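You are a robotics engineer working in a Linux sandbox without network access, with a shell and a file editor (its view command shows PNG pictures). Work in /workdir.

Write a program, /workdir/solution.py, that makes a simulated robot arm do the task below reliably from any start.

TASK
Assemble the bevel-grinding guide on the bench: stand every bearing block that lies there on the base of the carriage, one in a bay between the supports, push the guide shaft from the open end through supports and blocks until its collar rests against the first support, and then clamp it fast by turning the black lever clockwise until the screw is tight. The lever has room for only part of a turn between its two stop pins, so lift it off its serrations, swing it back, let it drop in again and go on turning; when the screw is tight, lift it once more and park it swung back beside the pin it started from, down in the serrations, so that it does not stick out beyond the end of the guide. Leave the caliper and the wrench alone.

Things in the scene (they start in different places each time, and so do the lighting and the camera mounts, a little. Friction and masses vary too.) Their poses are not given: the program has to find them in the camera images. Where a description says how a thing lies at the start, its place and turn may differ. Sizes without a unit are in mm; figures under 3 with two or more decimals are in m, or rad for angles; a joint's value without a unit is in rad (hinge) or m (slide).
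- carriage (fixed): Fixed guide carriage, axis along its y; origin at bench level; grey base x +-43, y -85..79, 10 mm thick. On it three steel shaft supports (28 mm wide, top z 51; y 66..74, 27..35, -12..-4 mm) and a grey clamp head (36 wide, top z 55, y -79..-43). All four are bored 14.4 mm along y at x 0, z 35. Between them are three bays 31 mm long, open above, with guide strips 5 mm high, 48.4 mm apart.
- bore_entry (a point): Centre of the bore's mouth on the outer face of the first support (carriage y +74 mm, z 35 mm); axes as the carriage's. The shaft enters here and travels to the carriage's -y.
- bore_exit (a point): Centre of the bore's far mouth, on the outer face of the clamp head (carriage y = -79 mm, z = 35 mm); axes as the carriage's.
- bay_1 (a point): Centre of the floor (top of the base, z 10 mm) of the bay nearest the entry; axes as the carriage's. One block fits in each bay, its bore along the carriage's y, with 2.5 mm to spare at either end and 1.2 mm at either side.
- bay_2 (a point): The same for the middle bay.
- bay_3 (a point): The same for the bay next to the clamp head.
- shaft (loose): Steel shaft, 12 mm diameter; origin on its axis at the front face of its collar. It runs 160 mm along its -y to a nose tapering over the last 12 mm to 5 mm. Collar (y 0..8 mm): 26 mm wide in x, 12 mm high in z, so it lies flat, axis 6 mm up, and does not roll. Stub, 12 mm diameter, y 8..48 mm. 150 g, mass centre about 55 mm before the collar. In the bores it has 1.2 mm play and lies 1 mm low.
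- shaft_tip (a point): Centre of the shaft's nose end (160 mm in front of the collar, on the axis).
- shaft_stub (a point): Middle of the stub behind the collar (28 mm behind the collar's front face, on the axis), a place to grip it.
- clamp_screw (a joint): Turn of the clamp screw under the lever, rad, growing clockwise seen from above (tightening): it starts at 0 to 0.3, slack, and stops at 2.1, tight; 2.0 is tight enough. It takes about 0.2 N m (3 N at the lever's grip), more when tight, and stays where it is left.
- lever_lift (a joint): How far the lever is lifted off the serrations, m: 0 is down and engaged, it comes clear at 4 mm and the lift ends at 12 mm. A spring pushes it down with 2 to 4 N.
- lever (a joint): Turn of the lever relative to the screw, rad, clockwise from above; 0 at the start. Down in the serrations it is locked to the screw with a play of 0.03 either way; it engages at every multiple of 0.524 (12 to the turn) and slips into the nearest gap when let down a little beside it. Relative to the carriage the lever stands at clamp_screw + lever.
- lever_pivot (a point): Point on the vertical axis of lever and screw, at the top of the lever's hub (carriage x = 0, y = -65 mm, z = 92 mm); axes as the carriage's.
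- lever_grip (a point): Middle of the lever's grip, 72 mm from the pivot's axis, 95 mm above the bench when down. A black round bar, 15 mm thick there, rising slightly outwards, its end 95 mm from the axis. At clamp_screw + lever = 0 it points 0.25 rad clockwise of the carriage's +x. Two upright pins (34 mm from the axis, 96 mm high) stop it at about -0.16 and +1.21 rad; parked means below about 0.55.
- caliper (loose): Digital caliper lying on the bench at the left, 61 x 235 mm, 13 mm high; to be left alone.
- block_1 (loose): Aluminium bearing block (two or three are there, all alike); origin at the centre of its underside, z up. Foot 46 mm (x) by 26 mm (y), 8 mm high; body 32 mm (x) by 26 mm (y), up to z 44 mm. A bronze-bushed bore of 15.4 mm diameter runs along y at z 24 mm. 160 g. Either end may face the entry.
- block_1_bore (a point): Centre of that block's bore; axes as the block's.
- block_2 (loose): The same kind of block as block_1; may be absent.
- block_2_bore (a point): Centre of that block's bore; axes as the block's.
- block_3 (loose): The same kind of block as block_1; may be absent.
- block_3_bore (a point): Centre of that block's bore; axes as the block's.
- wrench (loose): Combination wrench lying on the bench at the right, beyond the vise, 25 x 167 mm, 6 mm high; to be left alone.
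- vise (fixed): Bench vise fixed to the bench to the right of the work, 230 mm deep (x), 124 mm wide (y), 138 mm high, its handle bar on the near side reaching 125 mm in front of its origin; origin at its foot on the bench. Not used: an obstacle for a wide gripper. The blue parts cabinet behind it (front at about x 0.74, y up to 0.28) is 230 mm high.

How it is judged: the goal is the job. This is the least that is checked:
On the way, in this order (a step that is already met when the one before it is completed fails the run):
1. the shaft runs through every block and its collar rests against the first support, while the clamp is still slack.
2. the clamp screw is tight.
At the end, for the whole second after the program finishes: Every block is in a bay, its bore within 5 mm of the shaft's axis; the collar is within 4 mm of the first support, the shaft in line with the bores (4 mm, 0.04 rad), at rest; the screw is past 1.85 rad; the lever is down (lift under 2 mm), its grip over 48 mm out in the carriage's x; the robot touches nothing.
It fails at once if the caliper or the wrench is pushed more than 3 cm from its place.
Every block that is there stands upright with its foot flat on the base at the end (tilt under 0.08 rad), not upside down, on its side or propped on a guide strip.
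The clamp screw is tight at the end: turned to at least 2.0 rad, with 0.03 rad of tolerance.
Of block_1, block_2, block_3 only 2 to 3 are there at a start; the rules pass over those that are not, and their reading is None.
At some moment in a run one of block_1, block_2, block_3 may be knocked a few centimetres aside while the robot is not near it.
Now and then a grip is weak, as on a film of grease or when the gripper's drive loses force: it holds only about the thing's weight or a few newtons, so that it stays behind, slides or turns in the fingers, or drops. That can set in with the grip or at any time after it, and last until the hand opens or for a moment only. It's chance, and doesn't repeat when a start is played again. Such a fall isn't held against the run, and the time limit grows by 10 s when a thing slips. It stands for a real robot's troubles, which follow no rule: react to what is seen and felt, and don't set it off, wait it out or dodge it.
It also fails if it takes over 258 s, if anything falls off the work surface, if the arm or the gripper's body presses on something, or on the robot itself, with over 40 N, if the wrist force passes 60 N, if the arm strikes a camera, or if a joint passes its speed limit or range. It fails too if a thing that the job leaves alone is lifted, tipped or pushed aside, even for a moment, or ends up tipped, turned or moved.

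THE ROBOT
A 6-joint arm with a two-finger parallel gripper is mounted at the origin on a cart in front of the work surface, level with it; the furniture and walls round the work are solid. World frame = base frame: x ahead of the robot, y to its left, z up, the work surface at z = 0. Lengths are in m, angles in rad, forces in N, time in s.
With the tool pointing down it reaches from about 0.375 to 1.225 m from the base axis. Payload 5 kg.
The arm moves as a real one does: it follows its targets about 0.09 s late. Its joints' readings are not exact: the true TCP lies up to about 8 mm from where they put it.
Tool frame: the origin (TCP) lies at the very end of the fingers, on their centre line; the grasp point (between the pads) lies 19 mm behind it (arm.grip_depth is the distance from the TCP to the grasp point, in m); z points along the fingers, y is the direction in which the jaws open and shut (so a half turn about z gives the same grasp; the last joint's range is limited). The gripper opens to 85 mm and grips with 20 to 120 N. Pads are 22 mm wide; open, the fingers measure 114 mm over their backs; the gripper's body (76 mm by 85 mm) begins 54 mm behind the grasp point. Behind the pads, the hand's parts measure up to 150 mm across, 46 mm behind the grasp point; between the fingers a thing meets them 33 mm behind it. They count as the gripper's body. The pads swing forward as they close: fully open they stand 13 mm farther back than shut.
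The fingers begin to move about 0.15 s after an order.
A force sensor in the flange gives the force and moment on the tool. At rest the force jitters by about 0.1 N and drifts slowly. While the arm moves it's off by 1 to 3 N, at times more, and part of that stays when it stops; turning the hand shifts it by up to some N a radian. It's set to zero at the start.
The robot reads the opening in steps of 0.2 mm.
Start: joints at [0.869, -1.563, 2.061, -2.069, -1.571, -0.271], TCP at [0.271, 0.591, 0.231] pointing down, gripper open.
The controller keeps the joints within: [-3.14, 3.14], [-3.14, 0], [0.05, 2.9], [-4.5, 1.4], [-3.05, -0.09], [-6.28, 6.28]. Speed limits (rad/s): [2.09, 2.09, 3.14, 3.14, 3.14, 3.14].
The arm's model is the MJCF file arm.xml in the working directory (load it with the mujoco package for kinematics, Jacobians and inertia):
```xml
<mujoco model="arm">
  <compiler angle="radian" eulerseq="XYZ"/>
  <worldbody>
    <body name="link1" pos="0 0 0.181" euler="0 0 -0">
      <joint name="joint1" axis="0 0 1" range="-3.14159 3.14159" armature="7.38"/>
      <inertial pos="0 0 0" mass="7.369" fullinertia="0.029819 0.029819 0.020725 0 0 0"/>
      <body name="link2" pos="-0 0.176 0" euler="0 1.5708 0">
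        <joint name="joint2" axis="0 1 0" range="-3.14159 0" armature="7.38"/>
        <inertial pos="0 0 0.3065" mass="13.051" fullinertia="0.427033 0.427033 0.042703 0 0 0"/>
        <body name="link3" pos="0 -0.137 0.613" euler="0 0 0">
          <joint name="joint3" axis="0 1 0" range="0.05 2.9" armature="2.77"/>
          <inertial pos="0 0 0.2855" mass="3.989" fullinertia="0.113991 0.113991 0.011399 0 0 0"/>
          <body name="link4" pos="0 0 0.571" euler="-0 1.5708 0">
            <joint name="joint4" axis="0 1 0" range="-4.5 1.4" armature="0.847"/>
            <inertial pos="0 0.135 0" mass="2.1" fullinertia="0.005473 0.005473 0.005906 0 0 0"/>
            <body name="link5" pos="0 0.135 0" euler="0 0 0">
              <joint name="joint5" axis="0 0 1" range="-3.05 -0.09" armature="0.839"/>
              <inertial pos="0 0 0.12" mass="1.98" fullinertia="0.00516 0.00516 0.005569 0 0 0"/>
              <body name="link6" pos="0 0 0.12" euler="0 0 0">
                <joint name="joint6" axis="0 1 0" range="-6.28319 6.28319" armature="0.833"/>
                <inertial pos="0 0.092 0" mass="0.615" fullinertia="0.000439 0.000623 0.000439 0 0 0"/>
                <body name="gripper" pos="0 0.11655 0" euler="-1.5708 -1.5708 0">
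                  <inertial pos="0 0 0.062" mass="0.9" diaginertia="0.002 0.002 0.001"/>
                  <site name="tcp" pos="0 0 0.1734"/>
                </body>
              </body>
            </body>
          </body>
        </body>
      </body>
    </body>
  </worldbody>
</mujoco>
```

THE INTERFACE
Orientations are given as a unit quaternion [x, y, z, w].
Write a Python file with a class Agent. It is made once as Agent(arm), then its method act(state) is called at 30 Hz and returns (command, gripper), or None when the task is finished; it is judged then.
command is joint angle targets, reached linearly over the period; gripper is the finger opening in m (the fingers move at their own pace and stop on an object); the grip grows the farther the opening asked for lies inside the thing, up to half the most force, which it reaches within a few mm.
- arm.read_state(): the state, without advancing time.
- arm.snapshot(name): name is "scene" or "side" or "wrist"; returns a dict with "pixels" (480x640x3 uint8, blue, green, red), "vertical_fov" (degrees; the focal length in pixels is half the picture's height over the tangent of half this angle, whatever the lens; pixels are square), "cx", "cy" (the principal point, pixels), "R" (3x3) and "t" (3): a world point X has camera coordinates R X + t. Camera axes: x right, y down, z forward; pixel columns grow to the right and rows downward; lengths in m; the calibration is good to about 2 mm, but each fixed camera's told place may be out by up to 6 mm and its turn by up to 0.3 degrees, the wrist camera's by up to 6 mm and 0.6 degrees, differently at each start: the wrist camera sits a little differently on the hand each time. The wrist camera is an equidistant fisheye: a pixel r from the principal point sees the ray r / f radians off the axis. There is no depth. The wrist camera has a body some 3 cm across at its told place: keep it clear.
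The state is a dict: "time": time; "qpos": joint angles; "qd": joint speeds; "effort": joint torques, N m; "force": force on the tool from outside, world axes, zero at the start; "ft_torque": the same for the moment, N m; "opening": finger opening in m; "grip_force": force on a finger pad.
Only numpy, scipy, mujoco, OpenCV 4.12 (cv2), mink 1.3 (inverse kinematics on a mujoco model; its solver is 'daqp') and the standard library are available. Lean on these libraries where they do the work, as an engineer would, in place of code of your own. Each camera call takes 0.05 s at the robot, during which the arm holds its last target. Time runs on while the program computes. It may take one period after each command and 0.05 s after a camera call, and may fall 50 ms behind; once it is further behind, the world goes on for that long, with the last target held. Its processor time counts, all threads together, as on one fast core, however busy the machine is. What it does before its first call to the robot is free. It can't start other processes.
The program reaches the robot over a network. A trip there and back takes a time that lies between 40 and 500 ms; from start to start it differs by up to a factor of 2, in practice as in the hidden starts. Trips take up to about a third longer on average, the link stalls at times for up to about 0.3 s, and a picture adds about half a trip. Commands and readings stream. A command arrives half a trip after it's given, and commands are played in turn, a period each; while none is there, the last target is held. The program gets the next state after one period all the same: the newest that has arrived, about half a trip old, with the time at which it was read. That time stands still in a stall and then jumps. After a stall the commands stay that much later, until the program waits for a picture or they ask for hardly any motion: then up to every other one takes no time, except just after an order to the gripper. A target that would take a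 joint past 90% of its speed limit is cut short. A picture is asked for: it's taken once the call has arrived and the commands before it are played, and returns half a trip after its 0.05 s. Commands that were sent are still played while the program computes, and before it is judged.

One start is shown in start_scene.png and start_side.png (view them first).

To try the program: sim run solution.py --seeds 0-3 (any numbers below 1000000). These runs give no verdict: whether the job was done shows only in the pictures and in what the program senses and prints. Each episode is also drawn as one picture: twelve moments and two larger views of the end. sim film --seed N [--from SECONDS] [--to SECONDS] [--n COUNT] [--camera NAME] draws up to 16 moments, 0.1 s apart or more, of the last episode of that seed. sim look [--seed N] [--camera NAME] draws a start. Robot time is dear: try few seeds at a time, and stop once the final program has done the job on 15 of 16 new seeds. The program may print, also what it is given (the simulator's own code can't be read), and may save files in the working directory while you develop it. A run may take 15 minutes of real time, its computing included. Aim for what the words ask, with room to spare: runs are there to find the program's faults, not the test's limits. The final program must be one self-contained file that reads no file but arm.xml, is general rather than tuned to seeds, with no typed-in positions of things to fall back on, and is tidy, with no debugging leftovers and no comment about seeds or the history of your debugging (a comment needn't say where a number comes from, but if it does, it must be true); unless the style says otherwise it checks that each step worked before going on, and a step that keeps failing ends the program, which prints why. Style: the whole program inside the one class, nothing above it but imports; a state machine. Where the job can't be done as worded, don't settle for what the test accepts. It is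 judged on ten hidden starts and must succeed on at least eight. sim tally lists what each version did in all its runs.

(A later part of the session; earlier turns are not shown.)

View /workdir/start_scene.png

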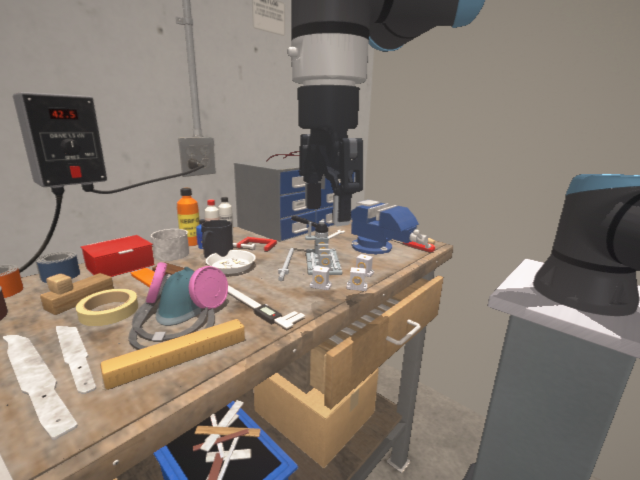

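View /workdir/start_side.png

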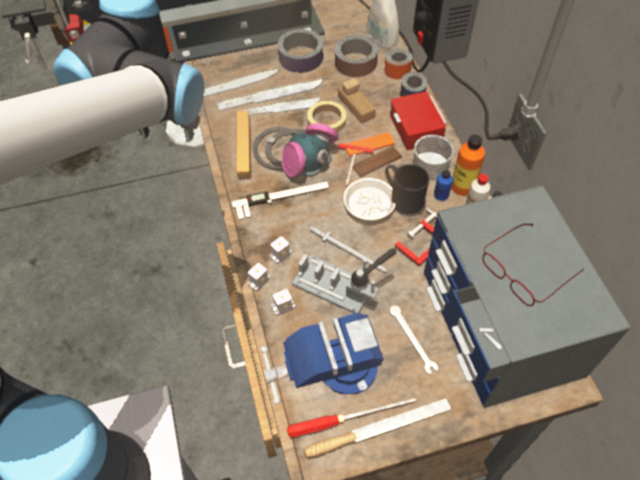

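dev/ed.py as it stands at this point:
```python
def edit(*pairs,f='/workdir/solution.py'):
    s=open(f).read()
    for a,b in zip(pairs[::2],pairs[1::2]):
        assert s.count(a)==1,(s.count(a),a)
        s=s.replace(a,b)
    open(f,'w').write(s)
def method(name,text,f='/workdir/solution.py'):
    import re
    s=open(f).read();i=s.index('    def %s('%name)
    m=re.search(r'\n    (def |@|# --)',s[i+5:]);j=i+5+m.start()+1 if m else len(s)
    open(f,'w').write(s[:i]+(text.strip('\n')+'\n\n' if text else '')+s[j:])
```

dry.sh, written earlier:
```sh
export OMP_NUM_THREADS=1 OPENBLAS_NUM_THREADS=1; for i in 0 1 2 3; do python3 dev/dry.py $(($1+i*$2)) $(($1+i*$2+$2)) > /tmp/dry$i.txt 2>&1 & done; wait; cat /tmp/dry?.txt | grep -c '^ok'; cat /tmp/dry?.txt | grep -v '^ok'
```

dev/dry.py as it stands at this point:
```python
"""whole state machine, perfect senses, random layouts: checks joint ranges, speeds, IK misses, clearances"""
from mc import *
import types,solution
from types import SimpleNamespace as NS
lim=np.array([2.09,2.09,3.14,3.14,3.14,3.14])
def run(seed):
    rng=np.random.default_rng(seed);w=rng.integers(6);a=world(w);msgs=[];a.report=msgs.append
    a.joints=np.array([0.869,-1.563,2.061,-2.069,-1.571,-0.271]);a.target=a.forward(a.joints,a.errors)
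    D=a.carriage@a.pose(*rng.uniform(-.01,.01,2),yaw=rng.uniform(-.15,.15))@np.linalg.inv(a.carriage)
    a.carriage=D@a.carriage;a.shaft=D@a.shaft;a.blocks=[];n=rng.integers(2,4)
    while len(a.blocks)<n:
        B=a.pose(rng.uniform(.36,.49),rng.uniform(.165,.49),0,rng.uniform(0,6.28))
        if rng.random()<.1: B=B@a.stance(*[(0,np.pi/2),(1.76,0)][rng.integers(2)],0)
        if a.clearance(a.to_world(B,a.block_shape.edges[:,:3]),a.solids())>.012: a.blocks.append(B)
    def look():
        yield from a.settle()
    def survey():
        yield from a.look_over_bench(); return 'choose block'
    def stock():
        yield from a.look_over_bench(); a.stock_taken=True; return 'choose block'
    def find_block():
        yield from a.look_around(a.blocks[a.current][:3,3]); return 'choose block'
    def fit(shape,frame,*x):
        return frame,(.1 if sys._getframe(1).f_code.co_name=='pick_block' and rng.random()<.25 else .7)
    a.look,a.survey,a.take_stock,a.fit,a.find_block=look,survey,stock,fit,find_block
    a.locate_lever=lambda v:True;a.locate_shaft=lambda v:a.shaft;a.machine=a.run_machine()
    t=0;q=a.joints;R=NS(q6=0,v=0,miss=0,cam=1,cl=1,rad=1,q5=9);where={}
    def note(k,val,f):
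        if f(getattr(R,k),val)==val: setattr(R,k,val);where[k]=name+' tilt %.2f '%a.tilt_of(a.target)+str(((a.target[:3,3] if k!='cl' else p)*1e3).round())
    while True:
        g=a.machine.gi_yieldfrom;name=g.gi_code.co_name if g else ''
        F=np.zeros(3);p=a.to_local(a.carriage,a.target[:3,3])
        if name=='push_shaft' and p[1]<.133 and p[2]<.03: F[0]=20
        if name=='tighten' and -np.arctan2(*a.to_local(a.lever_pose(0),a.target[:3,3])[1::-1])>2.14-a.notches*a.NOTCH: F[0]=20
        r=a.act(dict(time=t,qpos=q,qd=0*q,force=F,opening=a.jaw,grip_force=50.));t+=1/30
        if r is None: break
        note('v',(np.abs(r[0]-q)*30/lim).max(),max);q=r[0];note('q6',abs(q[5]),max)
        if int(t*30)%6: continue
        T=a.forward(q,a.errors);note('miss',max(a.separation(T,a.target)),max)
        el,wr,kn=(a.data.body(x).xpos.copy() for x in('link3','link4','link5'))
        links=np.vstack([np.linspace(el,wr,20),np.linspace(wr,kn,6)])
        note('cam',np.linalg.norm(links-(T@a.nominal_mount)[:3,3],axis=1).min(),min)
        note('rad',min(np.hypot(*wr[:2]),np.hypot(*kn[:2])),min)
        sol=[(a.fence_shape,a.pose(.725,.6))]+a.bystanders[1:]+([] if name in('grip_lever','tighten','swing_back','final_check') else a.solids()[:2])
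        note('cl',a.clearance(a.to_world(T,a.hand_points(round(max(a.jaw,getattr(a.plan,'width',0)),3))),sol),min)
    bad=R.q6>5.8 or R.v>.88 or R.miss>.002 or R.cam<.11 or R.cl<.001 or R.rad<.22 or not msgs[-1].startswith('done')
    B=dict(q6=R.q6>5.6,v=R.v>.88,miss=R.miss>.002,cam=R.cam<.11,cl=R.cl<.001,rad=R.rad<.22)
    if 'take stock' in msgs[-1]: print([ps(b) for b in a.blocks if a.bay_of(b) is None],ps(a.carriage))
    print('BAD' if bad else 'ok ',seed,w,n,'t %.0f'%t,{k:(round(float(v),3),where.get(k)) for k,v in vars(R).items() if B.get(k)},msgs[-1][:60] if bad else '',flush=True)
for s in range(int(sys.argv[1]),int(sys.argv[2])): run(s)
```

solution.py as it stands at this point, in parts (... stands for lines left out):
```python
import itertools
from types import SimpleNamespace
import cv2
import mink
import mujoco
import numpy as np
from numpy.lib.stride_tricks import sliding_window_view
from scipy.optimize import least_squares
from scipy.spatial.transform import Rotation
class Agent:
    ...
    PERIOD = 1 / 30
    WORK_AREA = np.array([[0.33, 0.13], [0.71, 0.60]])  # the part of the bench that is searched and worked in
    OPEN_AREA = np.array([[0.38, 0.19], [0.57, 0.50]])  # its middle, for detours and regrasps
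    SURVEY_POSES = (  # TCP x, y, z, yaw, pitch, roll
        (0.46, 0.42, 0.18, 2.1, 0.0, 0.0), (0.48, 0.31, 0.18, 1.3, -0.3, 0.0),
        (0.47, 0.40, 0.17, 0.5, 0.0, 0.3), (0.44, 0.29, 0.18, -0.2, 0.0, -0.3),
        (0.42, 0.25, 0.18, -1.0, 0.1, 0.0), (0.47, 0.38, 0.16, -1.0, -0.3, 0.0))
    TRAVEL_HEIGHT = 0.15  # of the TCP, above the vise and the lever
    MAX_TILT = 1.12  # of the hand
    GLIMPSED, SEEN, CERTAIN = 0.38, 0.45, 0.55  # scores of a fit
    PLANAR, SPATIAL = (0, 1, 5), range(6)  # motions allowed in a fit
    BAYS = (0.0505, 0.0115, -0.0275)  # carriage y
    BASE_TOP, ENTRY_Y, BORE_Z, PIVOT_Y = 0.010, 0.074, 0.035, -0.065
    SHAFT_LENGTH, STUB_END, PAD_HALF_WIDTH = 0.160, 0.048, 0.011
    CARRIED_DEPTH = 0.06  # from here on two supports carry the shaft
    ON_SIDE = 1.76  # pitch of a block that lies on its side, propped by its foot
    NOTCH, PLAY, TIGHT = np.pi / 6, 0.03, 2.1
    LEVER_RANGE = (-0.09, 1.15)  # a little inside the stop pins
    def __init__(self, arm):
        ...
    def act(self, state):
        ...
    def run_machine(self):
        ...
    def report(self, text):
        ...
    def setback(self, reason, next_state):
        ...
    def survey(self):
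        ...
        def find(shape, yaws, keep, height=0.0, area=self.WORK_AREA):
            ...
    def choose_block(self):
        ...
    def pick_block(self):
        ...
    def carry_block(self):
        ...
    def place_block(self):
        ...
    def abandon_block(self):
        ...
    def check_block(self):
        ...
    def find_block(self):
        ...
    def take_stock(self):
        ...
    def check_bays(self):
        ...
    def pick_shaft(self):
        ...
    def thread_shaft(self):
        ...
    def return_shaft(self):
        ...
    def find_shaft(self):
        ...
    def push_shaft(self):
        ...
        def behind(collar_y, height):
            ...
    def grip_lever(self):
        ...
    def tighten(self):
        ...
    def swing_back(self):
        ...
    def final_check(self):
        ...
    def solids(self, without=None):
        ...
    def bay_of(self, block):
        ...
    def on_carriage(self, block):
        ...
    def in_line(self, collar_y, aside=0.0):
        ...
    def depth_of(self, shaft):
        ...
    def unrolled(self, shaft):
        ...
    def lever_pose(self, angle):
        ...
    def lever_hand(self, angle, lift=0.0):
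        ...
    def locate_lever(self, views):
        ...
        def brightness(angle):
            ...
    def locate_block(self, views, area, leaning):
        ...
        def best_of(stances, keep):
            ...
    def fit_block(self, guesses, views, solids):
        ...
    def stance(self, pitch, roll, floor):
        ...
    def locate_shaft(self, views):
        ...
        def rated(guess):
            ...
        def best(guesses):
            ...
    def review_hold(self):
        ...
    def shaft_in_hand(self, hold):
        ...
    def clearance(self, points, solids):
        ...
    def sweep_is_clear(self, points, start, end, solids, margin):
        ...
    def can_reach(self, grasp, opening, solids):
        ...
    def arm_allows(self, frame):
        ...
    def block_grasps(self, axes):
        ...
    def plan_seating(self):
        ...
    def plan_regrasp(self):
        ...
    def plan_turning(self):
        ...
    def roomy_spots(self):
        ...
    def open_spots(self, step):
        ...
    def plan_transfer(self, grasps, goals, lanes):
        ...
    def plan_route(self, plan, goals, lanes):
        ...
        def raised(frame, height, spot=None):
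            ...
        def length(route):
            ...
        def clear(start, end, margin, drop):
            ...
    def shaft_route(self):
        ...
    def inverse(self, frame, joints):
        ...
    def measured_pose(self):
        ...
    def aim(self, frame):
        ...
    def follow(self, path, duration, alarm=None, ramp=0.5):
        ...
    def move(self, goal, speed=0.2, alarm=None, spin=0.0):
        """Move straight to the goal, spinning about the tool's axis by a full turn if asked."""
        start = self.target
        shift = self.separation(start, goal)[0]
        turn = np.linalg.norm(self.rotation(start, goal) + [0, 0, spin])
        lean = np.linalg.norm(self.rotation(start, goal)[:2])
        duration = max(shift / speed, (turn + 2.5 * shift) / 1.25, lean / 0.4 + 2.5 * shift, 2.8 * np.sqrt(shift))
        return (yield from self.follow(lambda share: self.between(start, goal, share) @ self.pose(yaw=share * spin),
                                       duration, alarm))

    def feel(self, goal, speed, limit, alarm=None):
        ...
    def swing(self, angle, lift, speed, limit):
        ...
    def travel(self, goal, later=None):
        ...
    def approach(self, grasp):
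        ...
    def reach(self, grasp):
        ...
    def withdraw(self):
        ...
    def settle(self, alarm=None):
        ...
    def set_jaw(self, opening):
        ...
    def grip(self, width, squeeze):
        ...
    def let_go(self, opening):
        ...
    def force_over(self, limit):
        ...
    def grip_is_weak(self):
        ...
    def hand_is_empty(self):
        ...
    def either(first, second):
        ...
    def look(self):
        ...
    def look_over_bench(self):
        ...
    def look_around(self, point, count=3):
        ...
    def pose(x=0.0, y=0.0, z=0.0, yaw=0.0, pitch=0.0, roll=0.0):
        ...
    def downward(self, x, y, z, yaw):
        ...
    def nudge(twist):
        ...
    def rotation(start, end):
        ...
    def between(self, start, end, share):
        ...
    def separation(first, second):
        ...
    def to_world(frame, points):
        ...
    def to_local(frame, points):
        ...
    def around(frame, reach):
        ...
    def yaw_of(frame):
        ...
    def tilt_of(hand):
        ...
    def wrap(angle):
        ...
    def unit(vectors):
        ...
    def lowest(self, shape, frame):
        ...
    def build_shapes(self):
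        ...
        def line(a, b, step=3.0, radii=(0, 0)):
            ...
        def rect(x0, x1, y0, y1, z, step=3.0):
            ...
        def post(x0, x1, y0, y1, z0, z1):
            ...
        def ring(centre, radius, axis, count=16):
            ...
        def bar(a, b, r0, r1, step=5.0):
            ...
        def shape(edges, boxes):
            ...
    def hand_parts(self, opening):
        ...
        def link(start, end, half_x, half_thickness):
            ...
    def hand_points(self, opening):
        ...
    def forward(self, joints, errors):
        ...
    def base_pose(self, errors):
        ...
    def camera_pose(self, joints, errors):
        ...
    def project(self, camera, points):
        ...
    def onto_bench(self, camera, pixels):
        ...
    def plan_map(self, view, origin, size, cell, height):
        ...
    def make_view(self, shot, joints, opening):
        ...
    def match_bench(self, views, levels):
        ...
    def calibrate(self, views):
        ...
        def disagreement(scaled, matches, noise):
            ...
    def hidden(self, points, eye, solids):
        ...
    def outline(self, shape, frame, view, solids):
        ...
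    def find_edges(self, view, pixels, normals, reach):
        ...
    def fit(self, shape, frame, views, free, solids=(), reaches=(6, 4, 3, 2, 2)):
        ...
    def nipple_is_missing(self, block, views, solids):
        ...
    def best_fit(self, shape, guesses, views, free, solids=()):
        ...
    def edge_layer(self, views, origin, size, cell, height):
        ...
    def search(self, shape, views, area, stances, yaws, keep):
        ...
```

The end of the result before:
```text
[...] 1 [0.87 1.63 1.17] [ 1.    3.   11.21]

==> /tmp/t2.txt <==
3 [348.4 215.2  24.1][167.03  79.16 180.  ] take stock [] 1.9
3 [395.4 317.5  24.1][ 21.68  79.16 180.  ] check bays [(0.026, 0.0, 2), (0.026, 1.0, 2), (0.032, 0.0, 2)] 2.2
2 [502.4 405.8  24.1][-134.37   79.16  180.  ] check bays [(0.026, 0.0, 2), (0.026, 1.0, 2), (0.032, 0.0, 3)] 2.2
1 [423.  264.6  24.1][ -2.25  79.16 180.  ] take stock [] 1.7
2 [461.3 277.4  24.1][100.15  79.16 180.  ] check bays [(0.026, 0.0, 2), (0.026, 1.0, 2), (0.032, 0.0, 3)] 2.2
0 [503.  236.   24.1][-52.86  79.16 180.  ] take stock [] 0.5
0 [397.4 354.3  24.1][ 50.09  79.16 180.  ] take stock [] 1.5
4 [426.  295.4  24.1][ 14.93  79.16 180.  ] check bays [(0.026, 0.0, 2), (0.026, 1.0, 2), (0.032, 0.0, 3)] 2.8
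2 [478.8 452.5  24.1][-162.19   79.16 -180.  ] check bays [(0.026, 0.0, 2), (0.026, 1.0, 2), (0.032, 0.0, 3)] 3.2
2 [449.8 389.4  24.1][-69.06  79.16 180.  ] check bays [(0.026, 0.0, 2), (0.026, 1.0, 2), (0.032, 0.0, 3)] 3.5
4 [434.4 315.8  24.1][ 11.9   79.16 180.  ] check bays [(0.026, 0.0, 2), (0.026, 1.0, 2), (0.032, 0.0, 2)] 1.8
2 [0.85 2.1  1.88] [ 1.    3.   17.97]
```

```bash
cd /workdir/dev && python3 - <<'E'
from ed import *
edit('''        duration = max(shift / speed, (turn + 2.5 * shift) / 1.25, lean / 0.4 + 2.5 * shift, 2.8 * np.sqrt(shift))
''','''        duration = max(shift / speed, 2.8 * np.sqrt(shift),
                       (turn + lean + 2.5 * shift) / 1.25, lean / 0.45 + 2.5 * shift)
''')
E
cd ..; export OMP_NUM_THREADS=1 OPENBLAS_NUM_THREADS=1; python3 dev/dry.py 33 34 & python3 dev/dry.py 121 122 & python3 dev/dry.py 43 44; wait; sed -i 's/if rng.random()<.1: B=/if rng.random()<float(os.environ.get("TOP",.1)): B=/; s/^import types,solution/import os/' dev/dry.py; TOP=0 bash dev/dry.sh 1000 100
```

```text
ok  43 3 3 t 112 {} 
ok  33 5 2 t 114 {} 
ok  121 1 3 t 144 {} 
399
BAD 1035 1 2 t 114 {'rad': (0.211, 'pick_block tilt 0.51 [367. 275. 150.]')} done: the lever is parked at 0.01 rad, lift 0.0 mm
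```

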